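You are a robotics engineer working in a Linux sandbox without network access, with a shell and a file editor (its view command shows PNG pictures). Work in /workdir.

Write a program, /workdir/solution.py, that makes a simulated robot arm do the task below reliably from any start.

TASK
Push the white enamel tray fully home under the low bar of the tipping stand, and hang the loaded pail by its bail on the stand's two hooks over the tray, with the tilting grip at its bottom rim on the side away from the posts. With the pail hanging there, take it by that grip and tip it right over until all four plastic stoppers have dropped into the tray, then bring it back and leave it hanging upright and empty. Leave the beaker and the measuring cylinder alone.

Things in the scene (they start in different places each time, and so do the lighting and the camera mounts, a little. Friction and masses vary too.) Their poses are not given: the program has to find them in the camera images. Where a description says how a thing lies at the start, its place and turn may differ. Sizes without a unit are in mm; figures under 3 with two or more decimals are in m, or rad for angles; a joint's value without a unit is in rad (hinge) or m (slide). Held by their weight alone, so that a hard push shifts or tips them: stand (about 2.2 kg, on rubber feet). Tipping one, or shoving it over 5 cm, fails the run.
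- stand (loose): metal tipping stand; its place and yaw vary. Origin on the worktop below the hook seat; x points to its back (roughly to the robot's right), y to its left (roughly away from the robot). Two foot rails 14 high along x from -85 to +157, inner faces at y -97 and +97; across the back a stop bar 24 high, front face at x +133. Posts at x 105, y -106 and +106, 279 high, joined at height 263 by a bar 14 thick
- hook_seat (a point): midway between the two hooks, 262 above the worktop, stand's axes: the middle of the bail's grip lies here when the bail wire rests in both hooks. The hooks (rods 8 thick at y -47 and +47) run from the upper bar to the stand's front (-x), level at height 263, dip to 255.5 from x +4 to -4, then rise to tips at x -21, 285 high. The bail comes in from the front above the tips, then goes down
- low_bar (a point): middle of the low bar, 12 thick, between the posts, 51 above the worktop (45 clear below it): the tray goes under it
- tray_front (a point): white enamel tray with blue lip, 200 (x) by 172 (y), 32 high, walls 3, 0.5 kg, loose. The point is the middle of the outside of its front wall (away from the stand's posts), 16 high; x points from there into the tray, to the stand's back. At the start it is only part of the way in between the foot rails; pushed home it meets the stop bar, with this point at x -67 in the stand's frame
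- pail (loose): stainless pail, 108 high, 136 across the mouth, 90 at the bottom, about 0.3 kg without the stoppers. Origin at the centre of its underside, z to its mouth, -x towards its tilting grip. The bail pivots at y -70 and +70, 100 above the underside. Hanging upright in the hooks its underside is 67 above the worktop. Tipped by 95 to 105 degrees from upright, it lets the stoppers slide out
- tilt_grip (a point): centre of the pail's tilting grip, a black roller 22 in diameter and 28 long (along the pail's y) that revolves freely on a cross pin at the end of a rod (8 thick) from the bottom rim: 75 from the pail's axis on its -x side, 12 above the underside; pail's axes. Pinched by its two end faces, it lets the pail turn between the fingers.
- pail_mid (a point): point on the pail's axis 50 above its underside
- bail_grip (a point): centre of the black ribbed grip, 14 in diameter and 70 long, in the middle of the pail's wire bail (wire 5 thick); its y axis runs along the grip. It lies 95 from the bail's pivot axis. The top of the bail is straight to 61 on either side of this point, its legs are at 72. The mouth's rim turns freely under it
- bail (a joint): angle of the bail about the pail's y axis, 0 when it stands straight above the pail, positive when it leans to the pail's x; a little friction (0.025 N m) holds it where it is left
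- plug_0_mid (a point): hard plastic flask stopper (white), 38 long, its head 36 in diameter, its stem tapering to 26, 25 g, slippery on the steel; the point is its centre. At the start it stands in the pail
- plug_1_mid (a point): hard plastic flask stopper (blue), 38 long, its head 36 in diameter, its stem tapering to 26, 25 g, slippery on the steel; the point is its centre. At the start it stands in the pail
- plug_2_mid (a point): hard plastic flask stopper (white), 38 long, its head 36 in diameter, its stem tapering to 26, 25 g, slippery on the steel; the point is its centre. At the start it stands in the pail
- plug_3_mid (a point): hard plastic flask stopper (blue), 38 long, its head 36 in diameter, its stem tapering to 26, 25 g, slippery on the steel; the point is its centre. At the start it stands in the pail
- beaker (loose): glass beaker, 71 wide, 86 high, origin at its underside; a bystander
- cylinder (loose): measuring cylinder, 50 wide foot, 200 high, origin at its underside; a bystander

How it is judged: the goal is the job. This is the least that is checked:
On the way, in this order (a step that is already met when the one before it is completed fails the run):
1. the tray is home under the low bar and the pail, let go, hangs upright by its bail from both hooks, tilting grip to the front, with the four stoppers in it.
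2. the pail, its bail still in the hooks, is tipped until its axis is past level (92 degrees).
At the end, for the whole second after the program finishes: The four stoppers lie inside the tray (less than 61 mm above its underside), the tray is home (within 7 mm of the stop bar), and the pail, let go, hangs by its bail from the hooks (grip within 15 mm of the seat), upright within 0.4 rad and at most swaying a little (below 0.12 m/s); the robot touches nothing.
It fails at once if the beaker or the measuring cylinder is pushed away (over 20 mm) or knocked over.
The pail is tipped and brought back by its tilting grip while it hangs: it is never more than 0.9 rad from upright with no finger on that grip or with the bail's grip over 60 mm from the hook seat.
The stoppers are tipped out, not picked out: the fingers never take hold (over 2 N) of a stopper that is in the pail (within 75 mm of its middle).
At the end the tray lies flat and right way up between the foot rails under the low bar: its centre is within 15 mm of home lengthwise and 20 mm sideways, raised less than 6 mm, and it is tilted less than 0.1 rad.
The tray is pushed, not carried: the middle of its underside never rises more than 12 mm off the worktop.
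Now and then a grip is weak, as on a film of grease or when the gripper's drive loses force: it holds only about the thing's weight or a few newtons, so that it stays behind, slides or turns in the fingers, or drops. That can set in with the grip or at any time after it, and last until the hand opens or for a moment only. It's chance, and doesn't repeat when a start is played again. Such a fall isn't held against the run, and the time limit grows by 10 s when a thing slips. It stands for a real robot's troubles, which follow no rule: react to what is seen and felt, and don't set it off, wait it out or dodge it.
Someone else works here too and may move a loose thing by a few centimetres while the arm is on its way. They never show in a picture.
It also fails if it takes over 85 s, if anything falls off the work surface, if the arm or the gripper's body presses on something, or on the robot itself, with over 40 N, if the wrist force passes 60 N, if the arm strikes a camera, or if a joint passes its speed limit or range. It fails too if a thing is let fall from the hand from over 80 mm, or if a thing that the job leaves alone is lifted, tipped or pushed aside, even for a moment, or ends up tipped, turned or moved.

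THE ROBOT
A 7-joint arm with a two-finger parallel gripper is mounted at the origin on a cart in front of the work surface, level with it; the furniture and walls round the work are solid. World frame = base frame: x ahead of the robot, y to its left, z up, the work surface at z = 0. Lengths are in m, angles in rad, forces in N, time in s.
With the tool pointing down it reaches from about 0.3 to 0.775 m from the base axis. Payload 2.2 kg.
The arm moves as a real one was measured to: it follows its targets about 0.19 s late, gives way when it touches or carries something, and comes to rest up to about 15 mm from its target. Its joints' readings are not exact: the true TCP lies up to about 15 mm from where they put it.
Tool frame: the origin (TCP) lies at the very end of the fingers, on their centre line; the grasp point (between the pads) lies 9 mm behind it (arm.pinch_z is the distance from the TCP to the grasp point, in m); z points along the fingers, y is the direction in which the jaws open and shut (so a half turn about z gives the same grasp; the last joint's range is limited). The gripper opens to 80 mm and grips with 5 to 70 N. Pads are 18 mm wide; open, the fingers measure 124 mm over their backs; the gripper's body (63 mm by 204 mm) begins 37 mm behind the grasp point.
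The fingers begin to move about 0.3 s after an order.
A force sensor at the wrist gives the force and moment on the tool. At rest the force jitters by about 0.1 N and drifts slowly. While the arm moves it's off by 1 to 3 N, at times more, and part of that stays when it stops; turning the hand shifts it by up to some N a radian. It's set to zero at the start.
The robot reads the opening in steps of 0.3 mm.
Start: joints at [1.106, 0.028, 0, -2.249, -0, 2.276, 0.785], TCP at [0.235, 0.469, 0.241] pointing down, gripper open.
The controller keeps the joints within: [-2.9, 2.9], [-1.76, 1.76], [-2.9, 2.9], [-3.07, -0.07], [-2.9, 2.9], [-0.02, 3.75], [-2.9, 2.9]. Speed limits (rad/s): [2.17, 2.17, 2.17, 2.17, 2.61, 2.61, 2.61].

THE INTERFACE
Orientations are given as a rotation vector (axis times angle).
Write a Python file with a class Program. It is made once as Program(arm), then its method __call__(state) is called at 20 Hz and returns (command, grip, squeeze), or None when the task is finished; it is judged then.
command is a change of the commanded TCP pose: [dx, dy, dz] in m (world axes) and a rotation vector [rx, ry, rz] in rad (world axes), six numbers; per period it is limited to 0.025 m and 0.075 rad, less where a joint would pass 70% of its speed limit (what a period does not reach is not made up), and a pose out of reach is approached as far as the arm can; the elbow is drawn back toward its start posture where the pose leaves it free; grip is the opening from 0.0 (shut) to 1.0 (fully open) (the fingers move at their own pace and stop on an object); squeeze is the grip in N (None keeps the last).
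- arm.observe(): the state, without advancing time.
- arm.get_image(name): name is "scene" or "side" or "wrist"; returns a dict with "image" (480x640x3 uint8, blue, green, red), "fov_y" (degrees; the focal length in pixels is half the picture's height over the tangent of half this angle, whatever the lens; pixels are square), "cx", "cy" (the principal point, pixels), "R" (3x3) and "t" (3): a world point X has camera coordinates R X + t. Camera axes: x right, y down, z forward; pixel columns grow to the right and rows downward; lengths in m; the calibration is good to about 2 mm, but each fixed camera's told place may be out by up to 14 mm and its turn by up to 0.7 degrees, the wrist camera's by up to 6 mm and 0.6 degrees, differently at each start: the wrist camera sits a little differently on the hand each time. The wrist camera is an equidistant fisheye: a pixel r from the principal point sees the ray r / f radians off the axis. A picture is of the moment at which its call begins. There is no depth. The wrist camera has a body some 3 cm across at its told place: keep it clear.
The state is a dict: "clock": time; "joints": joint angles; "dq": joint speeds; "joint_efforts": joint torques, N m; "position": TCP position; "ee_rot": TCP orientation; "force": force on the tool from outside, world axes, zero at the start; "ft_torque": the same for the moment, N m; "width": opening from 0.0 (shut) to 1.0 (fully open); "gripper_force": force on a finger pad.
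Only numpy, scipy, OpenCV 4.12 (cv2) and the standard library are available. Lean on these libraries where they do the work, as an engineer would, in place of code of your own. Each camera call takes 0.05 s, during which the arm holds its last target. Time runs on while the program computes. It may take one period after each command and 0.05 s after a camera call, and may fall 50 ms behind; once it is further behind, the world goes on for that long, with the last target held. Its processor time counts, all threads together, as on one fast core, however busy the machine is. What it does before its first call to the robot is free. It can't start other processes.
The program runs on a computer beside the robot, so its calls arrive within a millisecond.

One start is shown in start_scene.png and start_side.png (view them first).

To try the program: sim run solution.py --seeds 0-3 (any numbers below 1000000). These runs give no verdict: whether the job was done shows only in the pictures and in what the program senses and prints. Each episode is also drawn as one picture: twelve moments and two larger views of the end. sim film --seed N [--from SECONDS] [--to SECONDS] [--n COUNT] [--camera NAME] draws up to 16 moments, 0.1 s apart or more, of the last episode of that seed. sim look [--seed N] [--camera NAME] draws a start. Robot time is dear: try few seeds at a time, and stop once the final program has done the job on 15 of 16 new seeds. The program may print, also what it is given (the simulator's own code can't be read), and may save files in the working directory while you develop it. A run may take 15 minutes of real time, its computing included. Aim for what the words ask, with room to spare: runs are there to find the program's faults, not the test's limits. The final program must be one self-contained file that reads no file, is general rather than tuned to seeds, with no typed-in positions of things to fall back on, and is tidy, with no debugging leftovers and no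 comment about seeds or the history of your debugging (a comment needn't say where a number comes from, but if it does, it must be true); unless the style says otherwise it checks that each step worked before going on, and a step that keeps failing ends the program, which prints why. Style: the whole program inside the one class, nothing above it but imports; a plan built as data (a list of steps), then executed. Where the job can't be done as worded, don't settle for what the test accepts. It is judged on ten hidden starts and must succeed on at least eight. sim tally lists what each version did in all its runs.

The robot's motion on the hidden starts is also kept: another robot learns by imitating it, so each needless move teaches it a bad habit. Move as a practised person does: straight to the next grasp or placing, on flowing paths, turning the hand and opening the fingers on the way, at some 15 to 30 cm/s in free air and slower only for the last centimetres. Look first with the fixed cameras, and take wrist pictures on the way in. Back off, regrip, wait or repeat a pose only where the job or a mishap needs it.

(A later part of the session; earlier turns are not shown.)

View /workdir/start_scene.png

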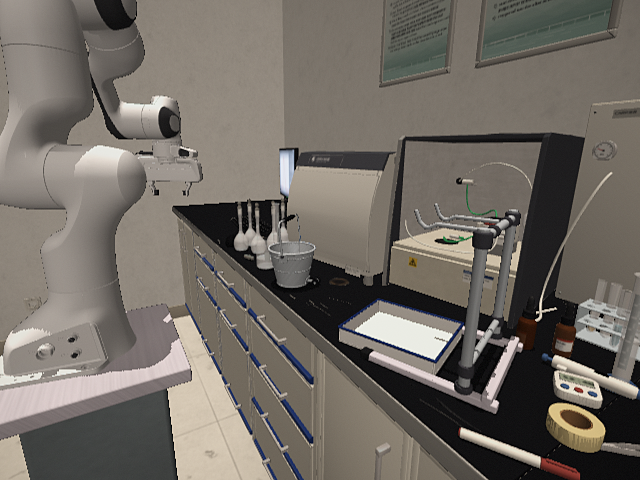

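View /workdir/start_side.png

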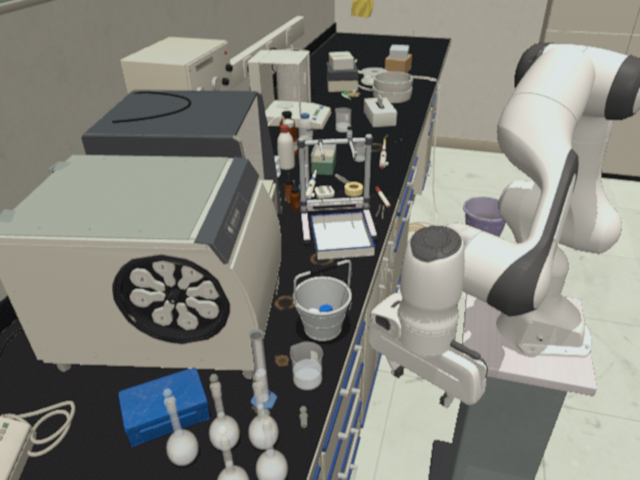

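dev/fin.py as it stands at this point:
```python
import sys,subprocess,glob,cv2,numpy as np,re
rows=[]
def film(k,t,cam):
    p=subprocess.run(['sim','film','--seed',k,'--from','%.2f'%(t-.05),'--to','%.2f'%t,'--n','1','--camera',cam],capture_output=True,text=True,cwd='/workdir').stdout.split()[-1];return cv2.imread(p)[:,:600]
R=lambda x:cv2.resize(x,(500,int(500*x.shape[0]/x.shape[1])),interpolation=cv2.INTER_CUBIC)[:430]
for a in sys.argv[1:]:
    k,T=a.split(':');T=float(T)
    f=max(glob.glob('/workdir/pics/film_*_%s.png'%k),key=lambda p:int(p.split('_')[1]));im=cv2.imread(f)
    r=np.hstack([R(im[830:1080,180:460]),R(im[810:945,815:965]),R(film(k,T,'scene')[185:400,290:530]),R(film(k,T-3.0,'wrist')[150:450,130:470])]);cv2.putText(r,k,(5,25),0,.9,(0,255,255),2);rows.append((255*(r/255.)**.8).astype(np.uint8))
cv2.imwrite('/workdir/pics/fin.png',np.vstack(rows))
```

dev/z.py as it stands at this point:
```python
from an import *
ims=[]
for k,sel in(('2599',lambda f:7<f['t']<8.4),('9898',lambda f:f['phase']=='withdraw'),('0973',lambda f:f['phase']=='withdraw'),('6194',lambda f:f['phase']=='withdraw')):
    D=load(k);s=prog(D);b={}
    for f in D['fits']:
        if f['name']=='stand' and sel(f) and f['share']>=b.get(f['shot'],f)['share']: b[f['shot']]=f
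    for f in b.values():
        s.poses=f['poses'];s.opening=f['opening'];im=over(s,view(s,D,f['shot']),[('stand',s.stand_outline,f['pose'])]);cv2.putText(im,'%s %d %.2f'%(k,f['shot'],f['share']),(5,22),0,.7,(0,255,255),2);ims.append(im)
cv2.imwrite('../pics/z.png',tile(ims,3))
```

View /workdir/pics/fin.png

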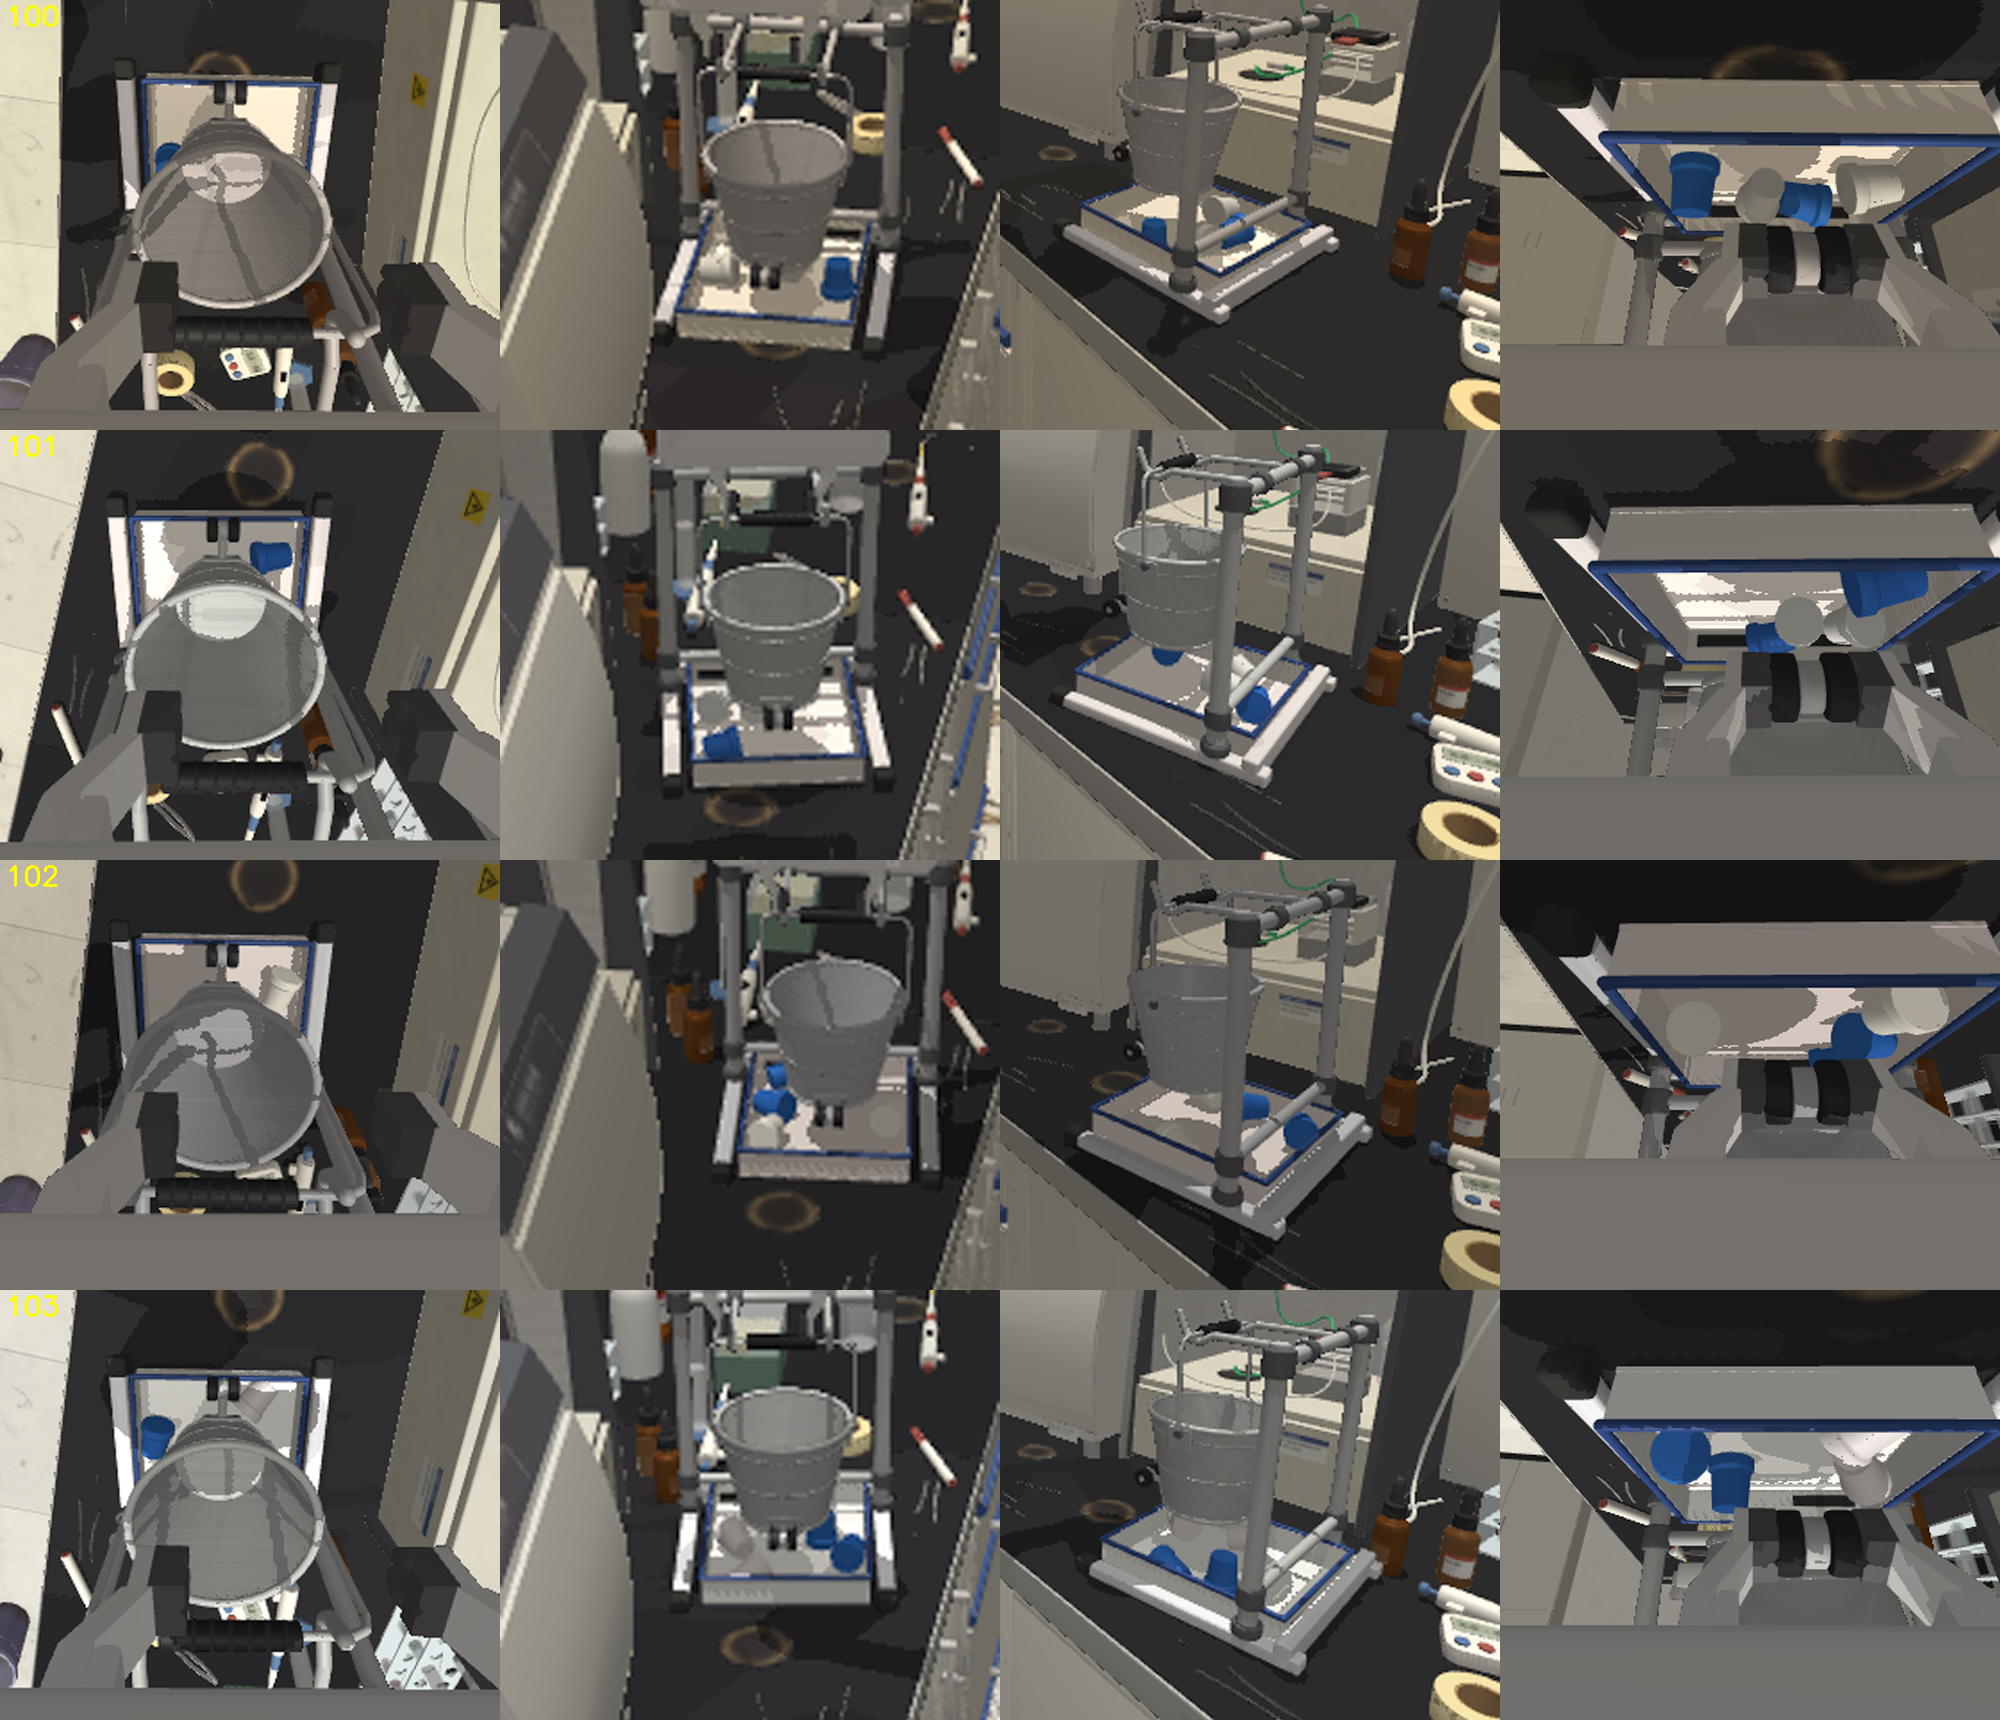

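```bash
cd /workdir; cat > dev/batch.sh <<'E'
cd /workdir; sim run solution.py --seeds $1 > /tmp/b.txt 2>&1; grep -v drawn /tmp/b.txt
python3 dev/fin.py $(sed -n 's/^seed \([0-9]*\): .*(\([0-9.]*\) s,.*/\1:\2/p' /tmp/b.txt)
E
bash dev/batch.sh 104-107
```

View /workdir/pics/fin.png

```text
seed 104: ran (25.07 s, 0.12 s of it while the program computed)
  peaks (forces smoothed over 0.04 s; joint_speed as a share of its limit): {'wrist_N': 9.32, 'joint_speed': 0.56}
seed 105: ran (25.35 s, 0.2 s of it while the program computed)
  peaks (forces smoothed over 0.04 s; joint_speed as a share of its limit): {'wrist_N': 10.66, 'joint_speed': 0.6}
seed 106: ran (23.56 s, 0.16 s of it while the program computed)
  peaks (forces smoothed over 0.04 s; joint_speed as a share of its limit): {'wrist_N': 14.29, 'joint_speed': 0.53}
seed 107: ran (24.73 s, 0.13 s of it while the program computed)
  peaks (forces smoothed over 0.04 s; joint_speed as a share of its limit): {'wrist_N': 13.53, 'joint_speed': 0.52}
4 run
```

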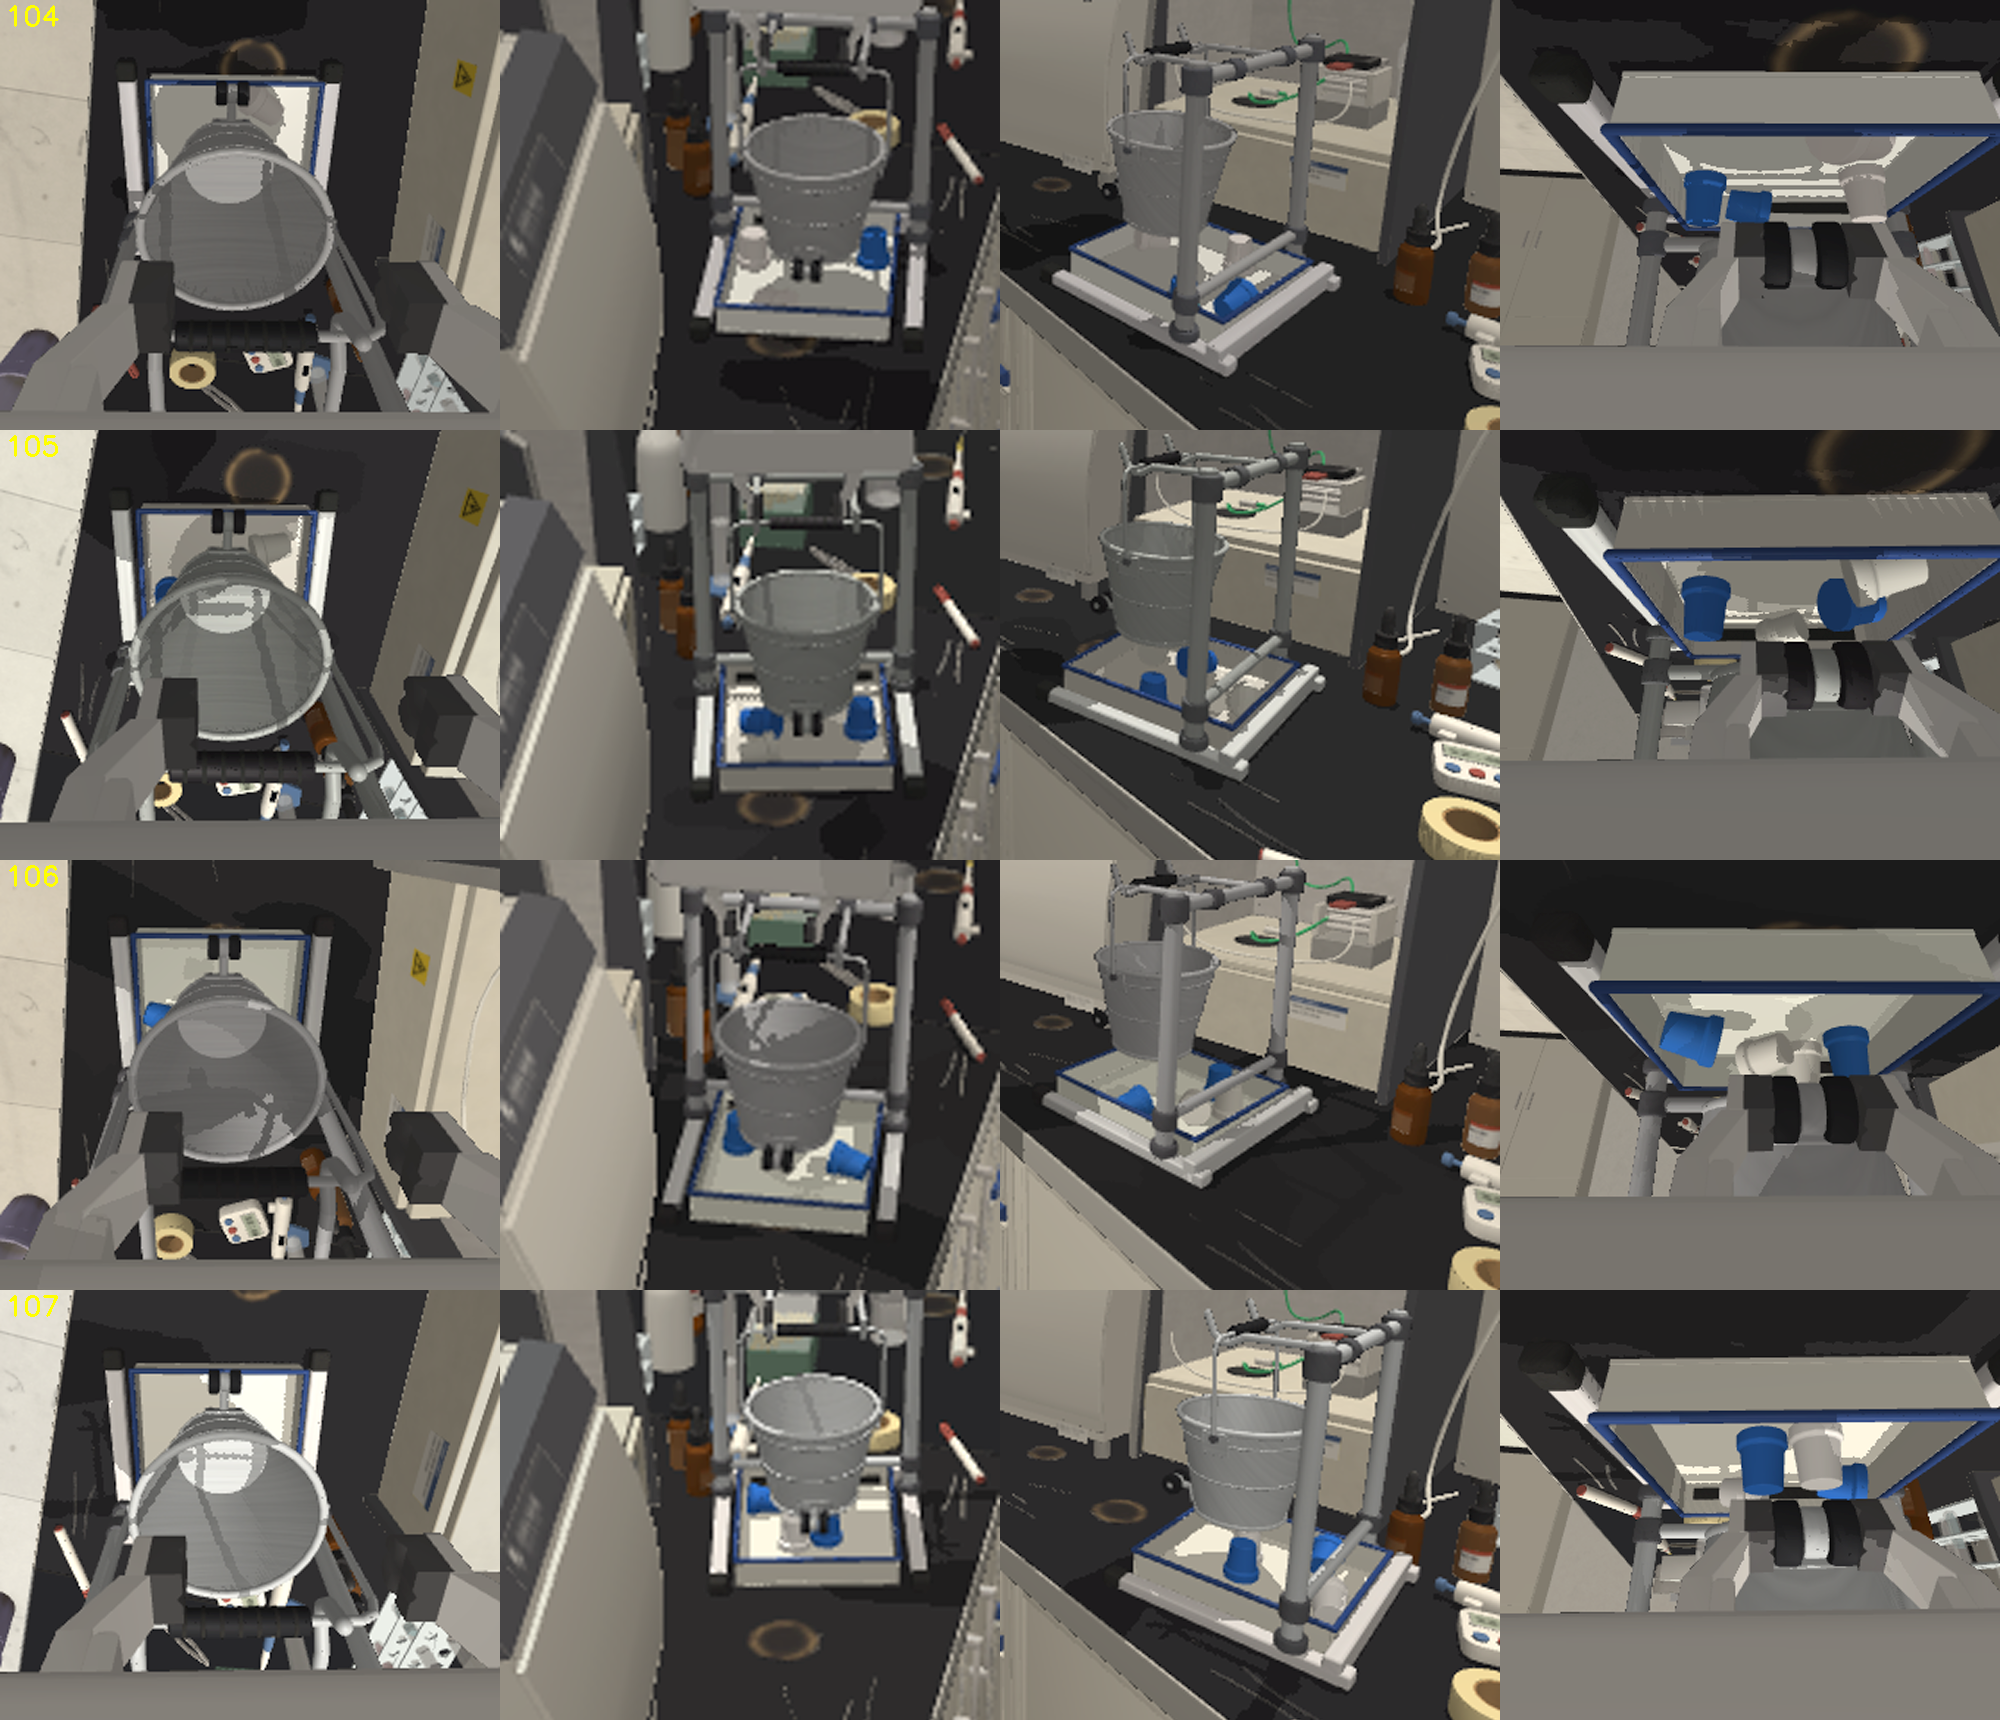

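```bash
cd /workdir; bash dev/batch.sh 108-111
```

View /workdir/pics/fin.png

```text
seed 108: ran (24.22 s, 0.12 s of it while the program computed)
  peaks (forces smoothed over 0.04 s; joint_speed as a share of its limit): {'wrist_N': 11.42, 'joint_speed': 0.54}
seed 109: ran (25.35 s, 0.15 s of it while the program computed)
  peaks (forces smoothed over 0.04 s; joint_speed as a share of its limit): {'wrist_N': 10.28, 'joint_speed': 0.53}
seed 110: ran (26.27 s, 0.12 s of it while the program computed)
  peaks (forces smoothed over 0.04 s; joint_speed as a share of its limit): {'wrist_N': 10.18, 'joint_speed': 0.59}
seed 111: ran (23.91 s, 0.11 s of it while the program computed)
  peaks (forces smoothed over 0.04 s; joint_speed as a share of its limit): {'wrist_N': 11.25, 'joint_speed': 0.59}
4 run
```

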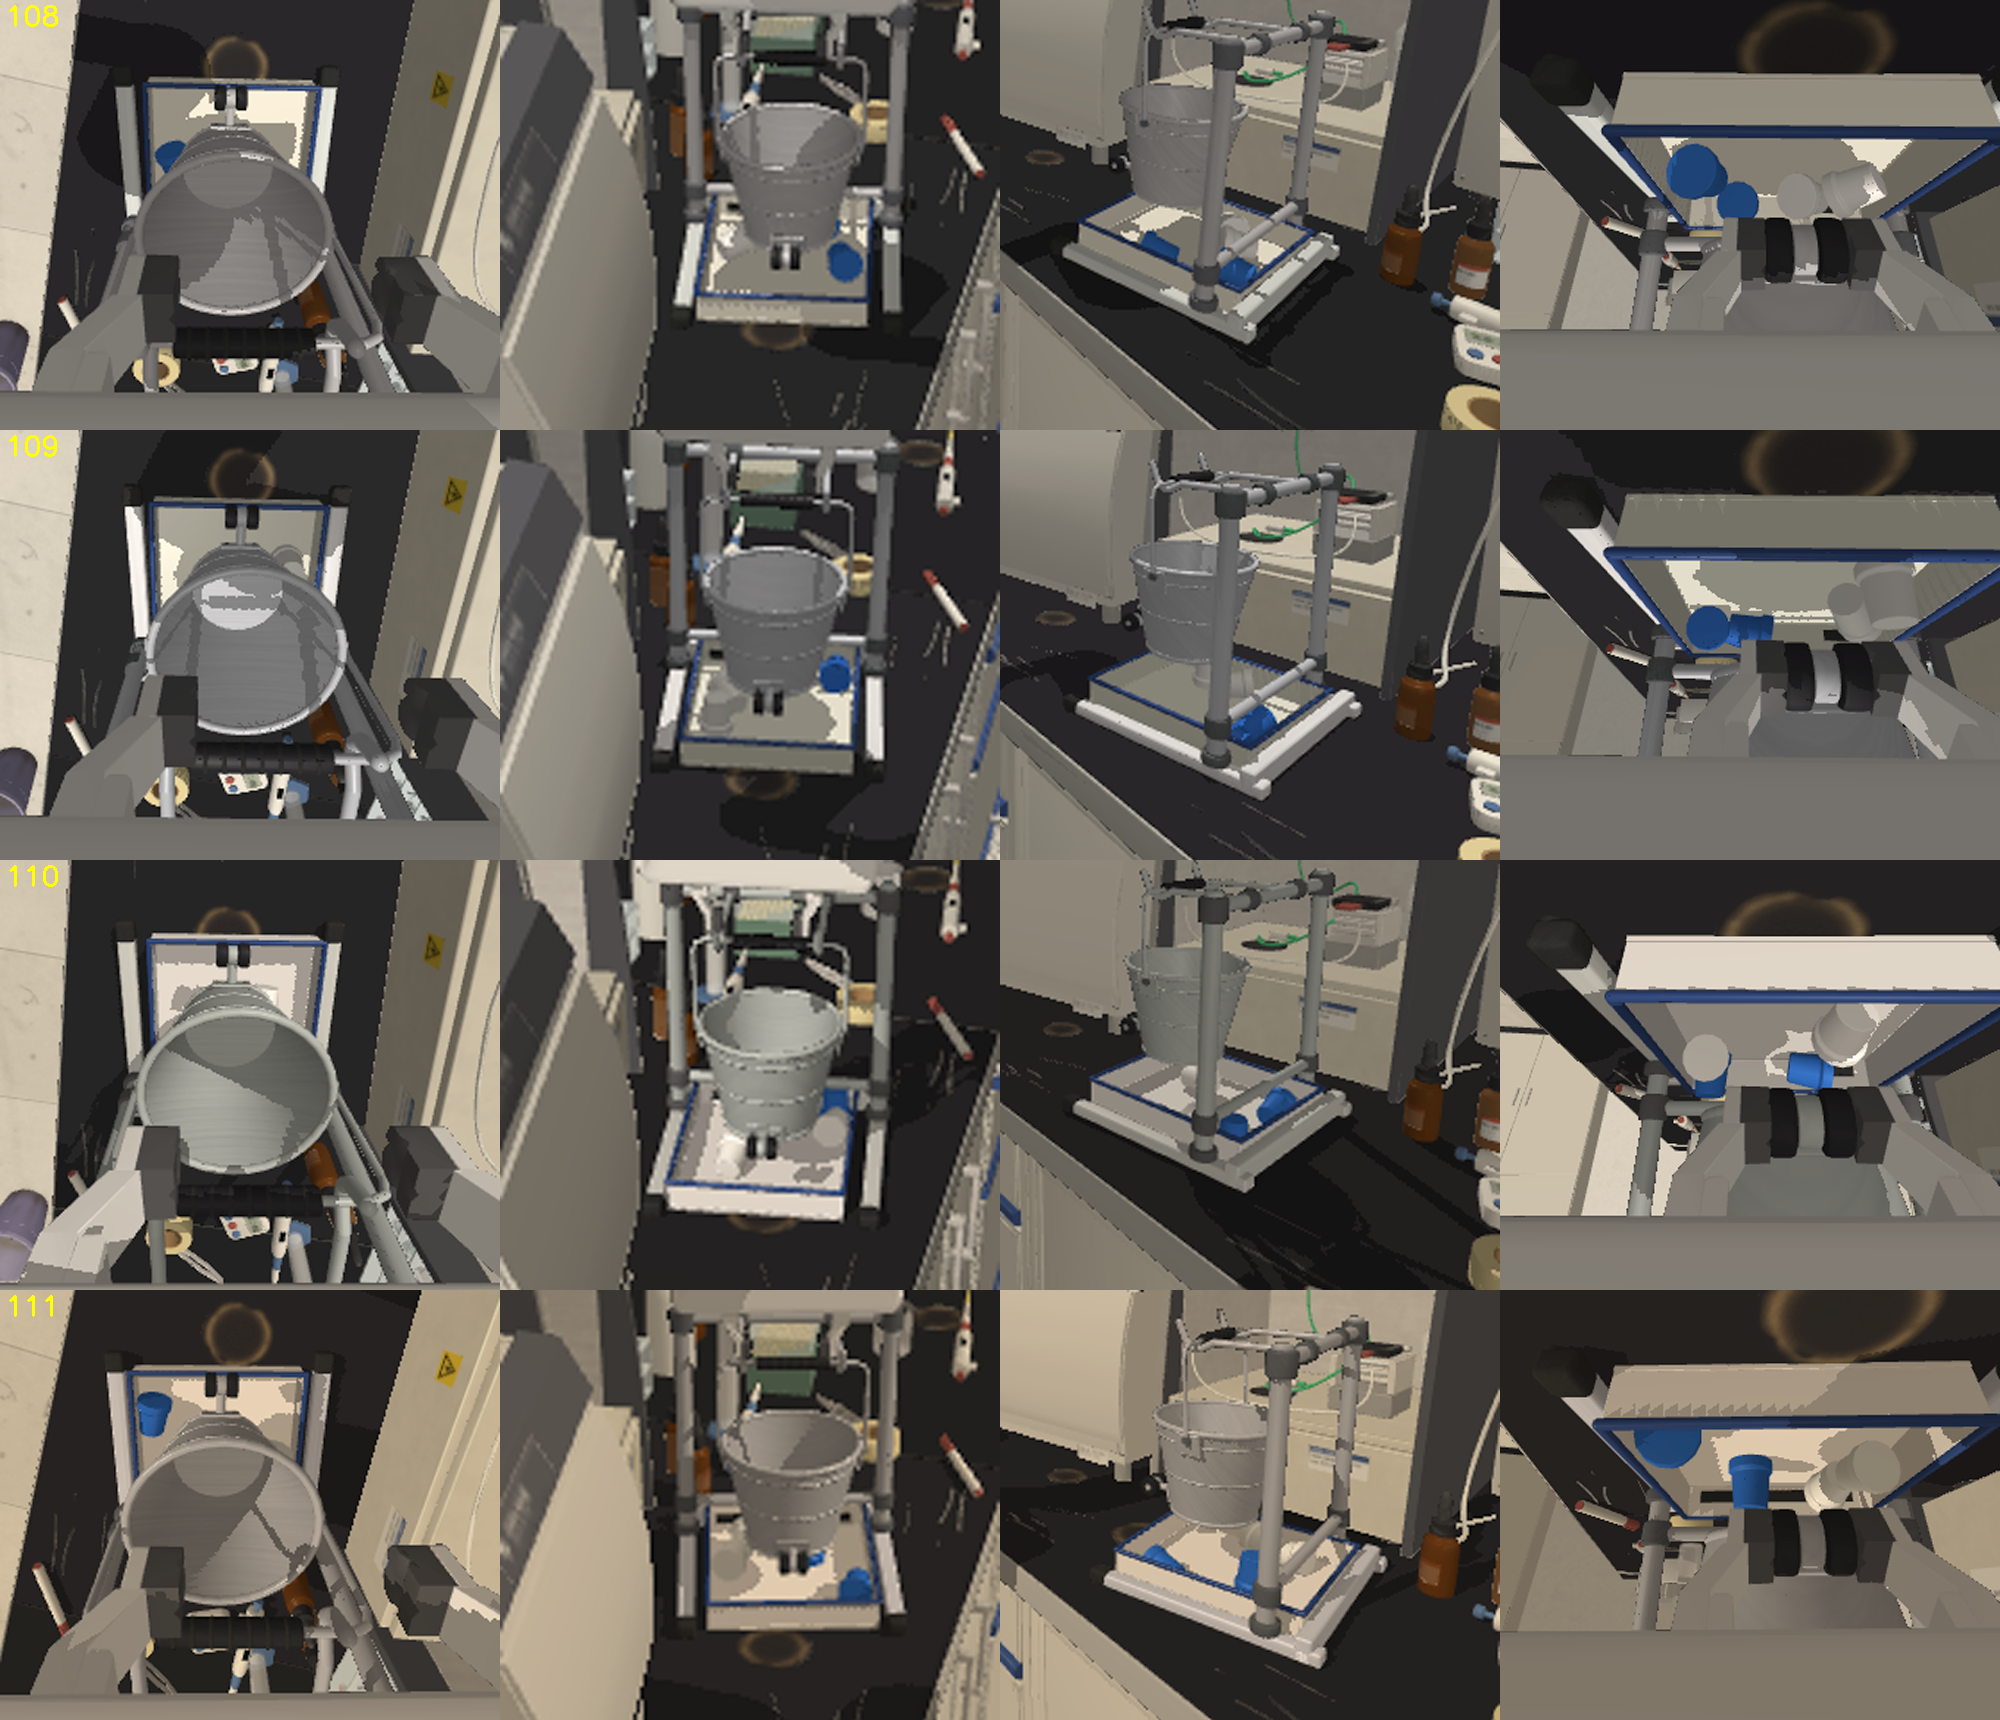

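```bash
cd /workdir; bash dev/batch.sh 112-115; sim tally
```

View /workdir/pics/fin.png

```text
seed 112: ran (24.72 s, 0.17 s of it while the program computed)
  peaks (forces smoothed over 0.04 s; joint_speed as a share of its limit): {'wrist_N': 9.85, 'joint_speed': 0.51}
seed 113: ran (24.21 s, 0.16 s of it while the program computed)
  peaks (forces smoothed over 0.04 s; joint_speed as a share of its limit): {'wrist_N': 13.7, 'joint_speed': 0.59}
seed 114: ran (24.1 s, 0.1 s of it while the program computed)
  peaks (forces smoothed over 0.04 s; joint_speed as a share of its limit): {'wrist_N': 12.06, 'joint_speed': 0.57}
seed 115: ran (25.84 s, 0.14 s of it while the program computed)
  peaks (forces smoothed over 0.04 s; joint_speed as a share of its limit): {'wrist_N': 12.43, 'joint_speed': 0.53}
4 run
version 1, dev/cap.py: 16 runs, on seeds 0-15; peak wrist force 0 N, highest fall 0 mm, largest shift of a thing to be left alone 0 mm
version 2, dev/reh.py: 2 runs, on seeds 1-2; peak wrist force 1 N, highest fall 0 mm, largest shift of a thing to be left alone 0 mm
version 3, dev/dbg.py: 1 runs, on seeds 2; peak wrist force 27 N, highest fall 1 mm, largest shift of a thing to be left alone 0 mm
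version 4, dev/dbg.py: 6 runs, on seeds 0-3,6; peak wrist force 17 N, highest fall 94 mm, largest shift of a thing to be left alone 0 mm
version 5, dev/dbg.py: 6 runs, on seeds 3-5,7-9; peak wrist force 14 N, highest fall 108 mm, largest shift of a thing to be left alone 0 mm
version 6, dev/f_a.py: 1 runs, on seeds 10; peak wrist force 13 N, highest fall 79 mm, largest shift of a thing to be left alone 0 mm
version 7, dev/f_b.py: 2 runs, on seeds 11,13; peak wrist force 46 N, highest fall 108 mm, largest shift of a thing to be left alone 0 mm
version 8, dev/f_a.py: 2 runs, on seeds 11; peak wrist force 23 N, highest fall 106 mm, largest shift of a thing to be left alone 0 mm
version 9, dev/dbg.py: 2 runs, on seeds 14-15; peak wrist force 11 N, highest fall 97 mm, largest shift of a thing to be left alone 0 mm
version 10, dev/f_c.py: 1 runs, on seeds 12; peak wrist force 10 N, highest fall 82 mm, largest shift of a thing to be left alone 0 mm
version 11, dev/f_d.py: 2 runs, on seeds 14; peak wrist force 12 N, highest fall 56 mm, largest shift of a thing to be left alone 0 mm
version 12, solution.py as it stands: 16 runs, on seeds 100-115; peak wrist force 14 N, highest fall 114 mm, largest shift of a thing to be left alone 0 mm
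```

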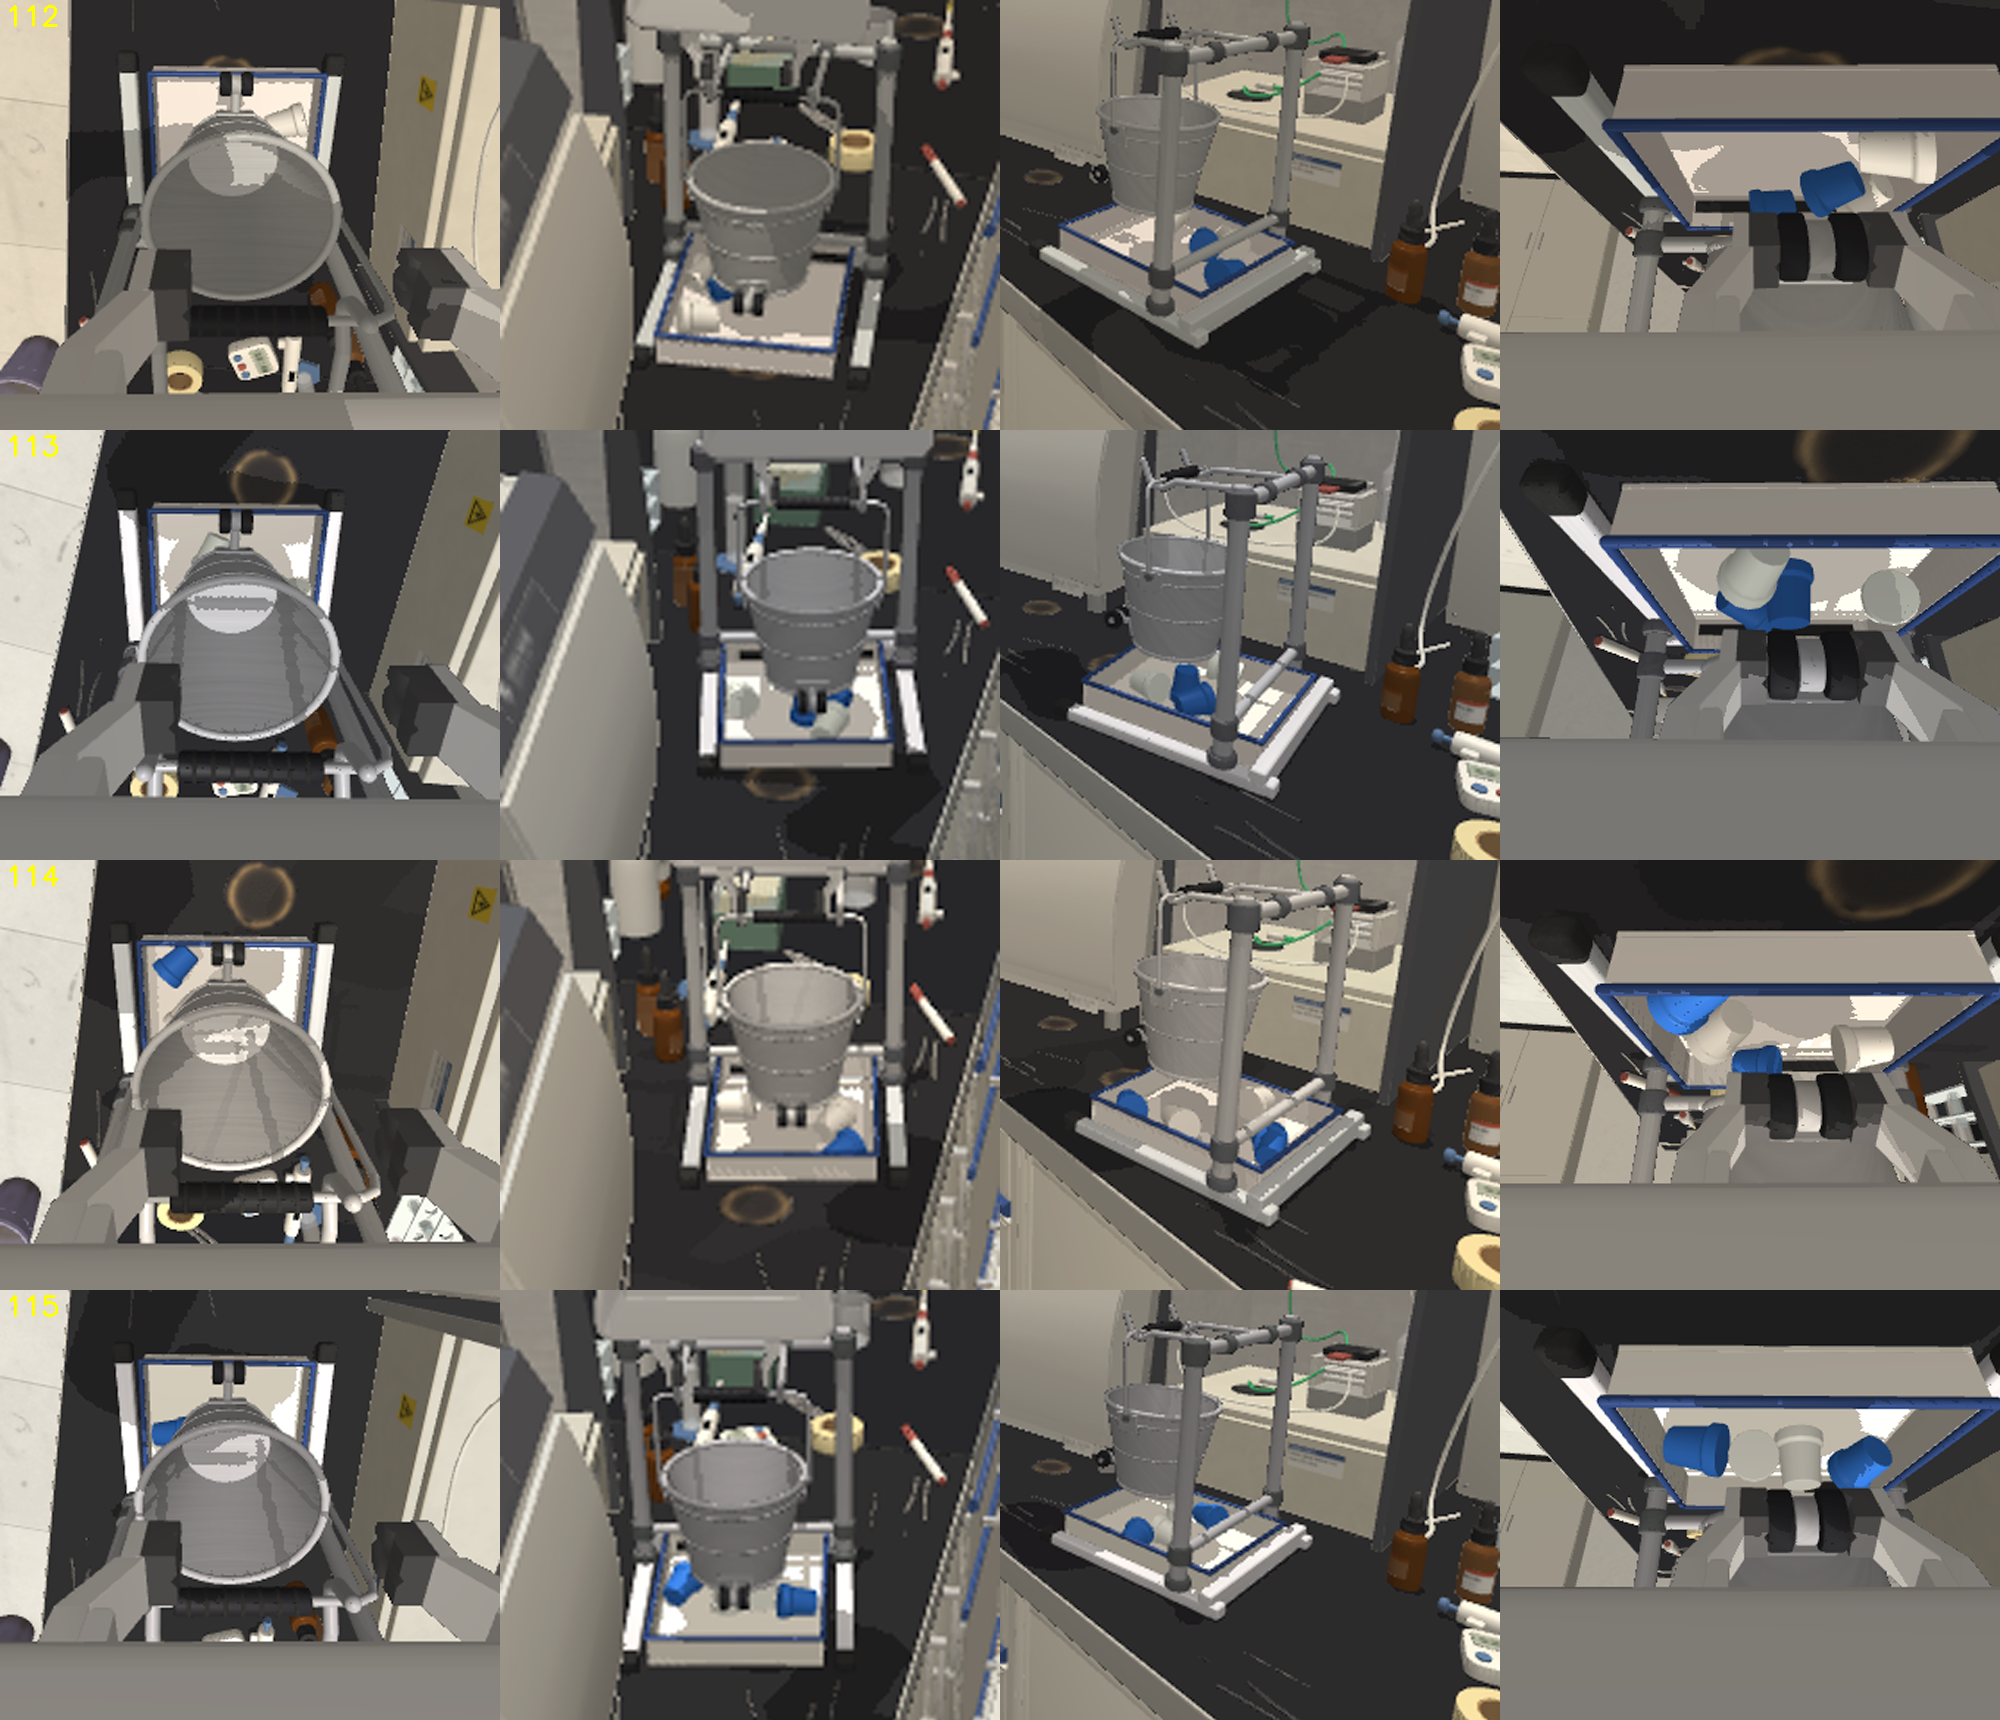

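```bash
cd /workdir; python3 - <<'E'
import subprocess,cv2,numpy as np
def film(t,cam):
    p=subprocess.run(['sim','film','--seed','112','--from','%.2f'%(t-.05),'--to','%.2f'%t,'--n','1','--camera',cam],capture_output=True,text=True).stdout.split()[-1];return cv2.imread(p)[:,:600]
R=lambda x:cv2.resize(x,(480,440),interpolation=cv2.INTER_CUBIC)
def lab(x,s): cv2.putText(x,s,(5,25),0,.8,(0,255,255),2);return x
rows=[[lab(R(film(t,'scene')[185:370,310:510]),'scene %.1f'%t) for t in (17.6,18.0,18.4,18.8)],
      [lab(R(film(t,'side')[140:280,215:365]),'side %.1f'%t) for t in (19.2,20.0,20.6,24.6)],
      [lab(R(film(t,'wrist')[130:430,140:460]),'wrist %.1f'%t) for t in (20.6,20.9,21.2,22.4)]]
cv2.imwrite('pics/z.png',np.vstack([np.hstack(r) for r in rows]))
E
grep -n "print(\|open(\|seed\|debug\|TODO" solution.py; head -9 solution.py; wc -l solution.py; sim tally | tail -1
```

View /workdir/pics/z.png

```text
98:                print(f"{self.clock:.1f} s, {step.name}: {mishap}")
105:                    print(f"Giving up: {fatal}")
from collections import Counter, deque
from types import SimpleNamespace

import cv2
import numpy as np
from scipy.spatial.transform import Rotation


class Program:
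1090 solution.py
version 12, solution.py as it stands: 16 runs, on seeds 100-115; peak wrist force 14 N, highest fall 114 mm, largest shift of a thing to be left alone 0 mm
```

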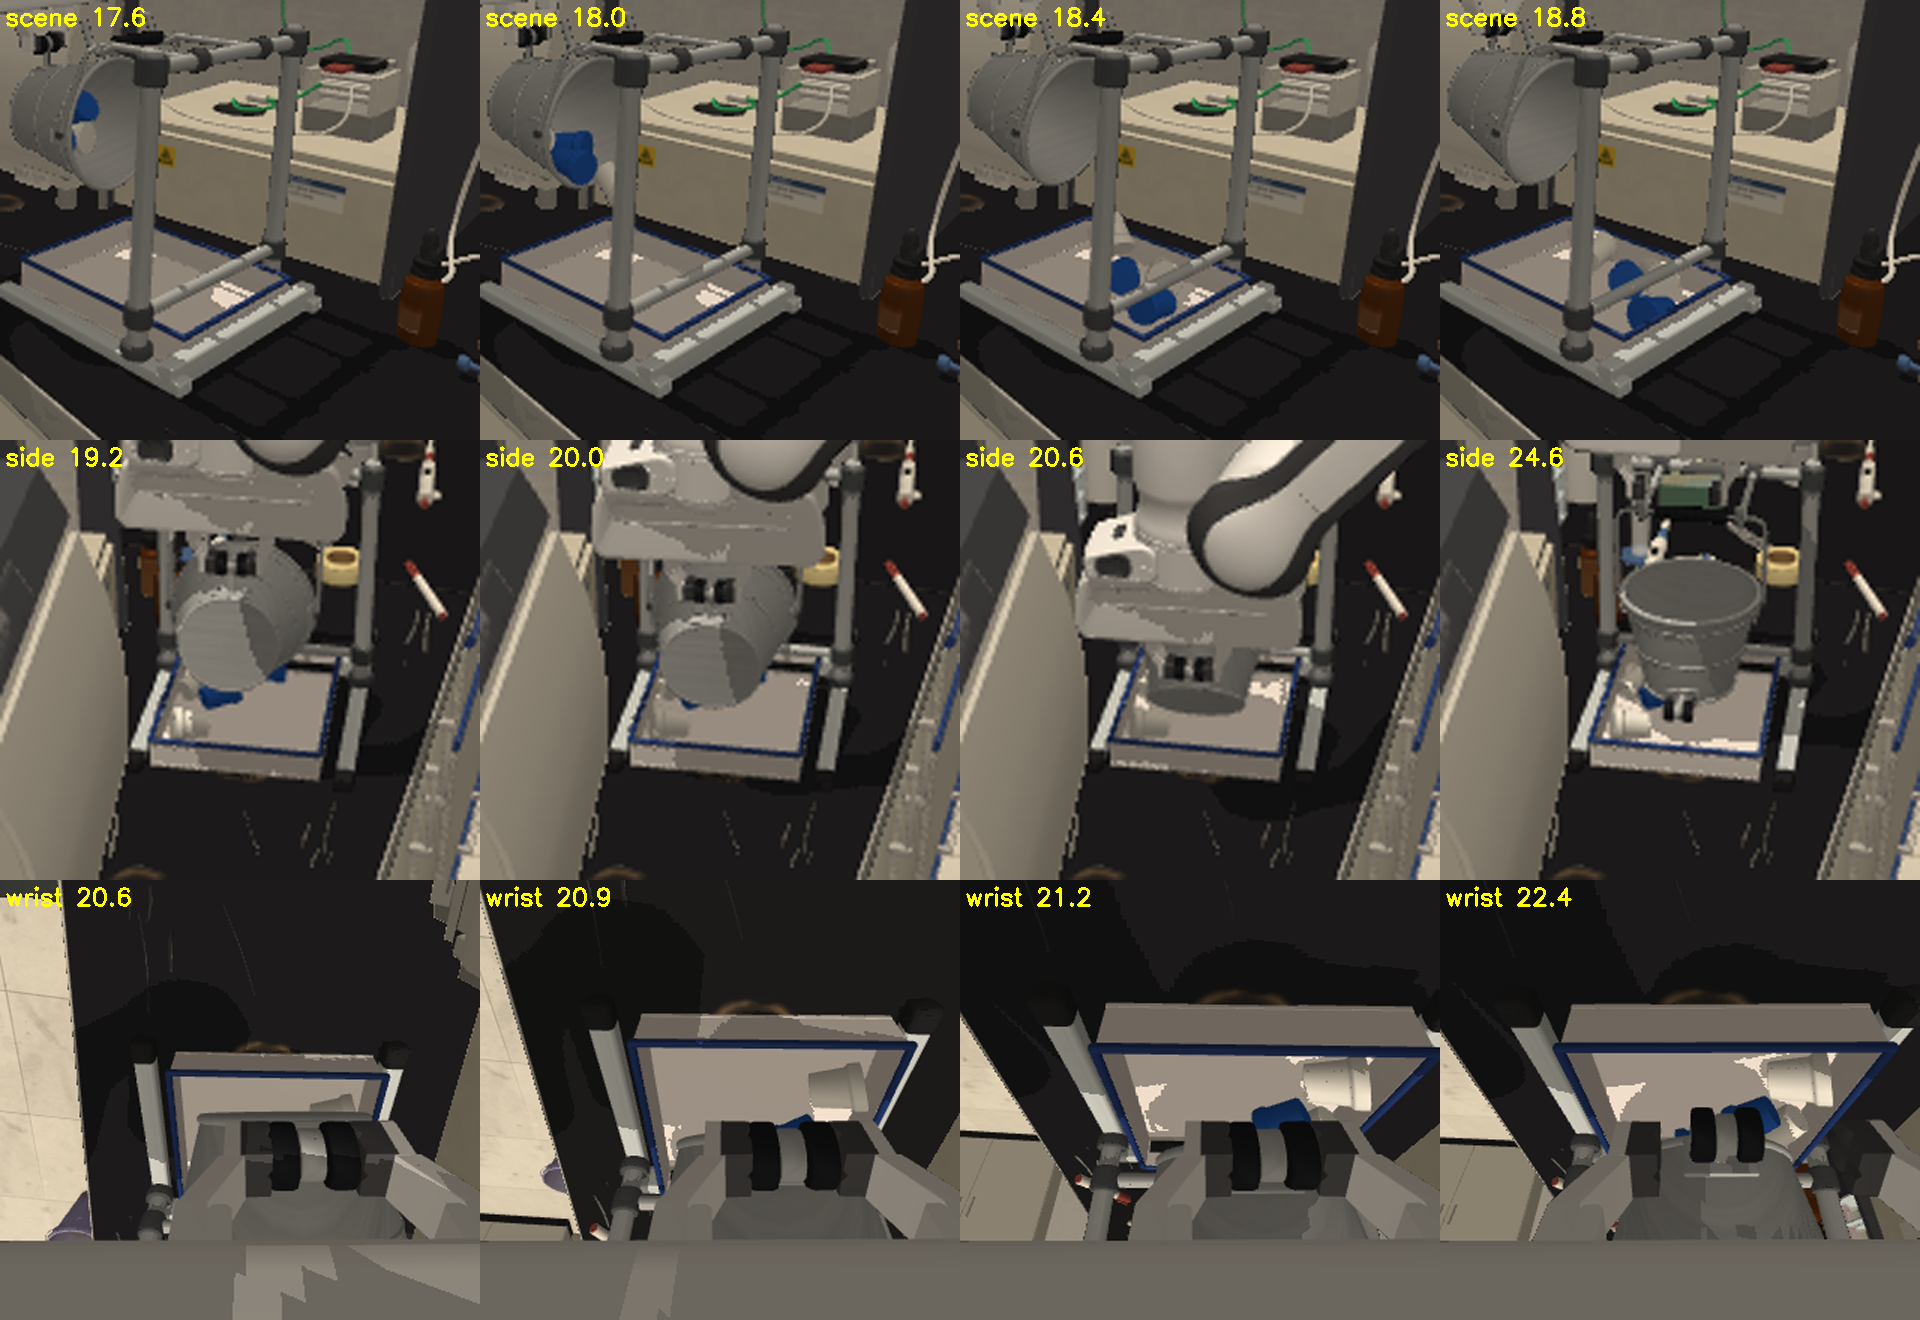

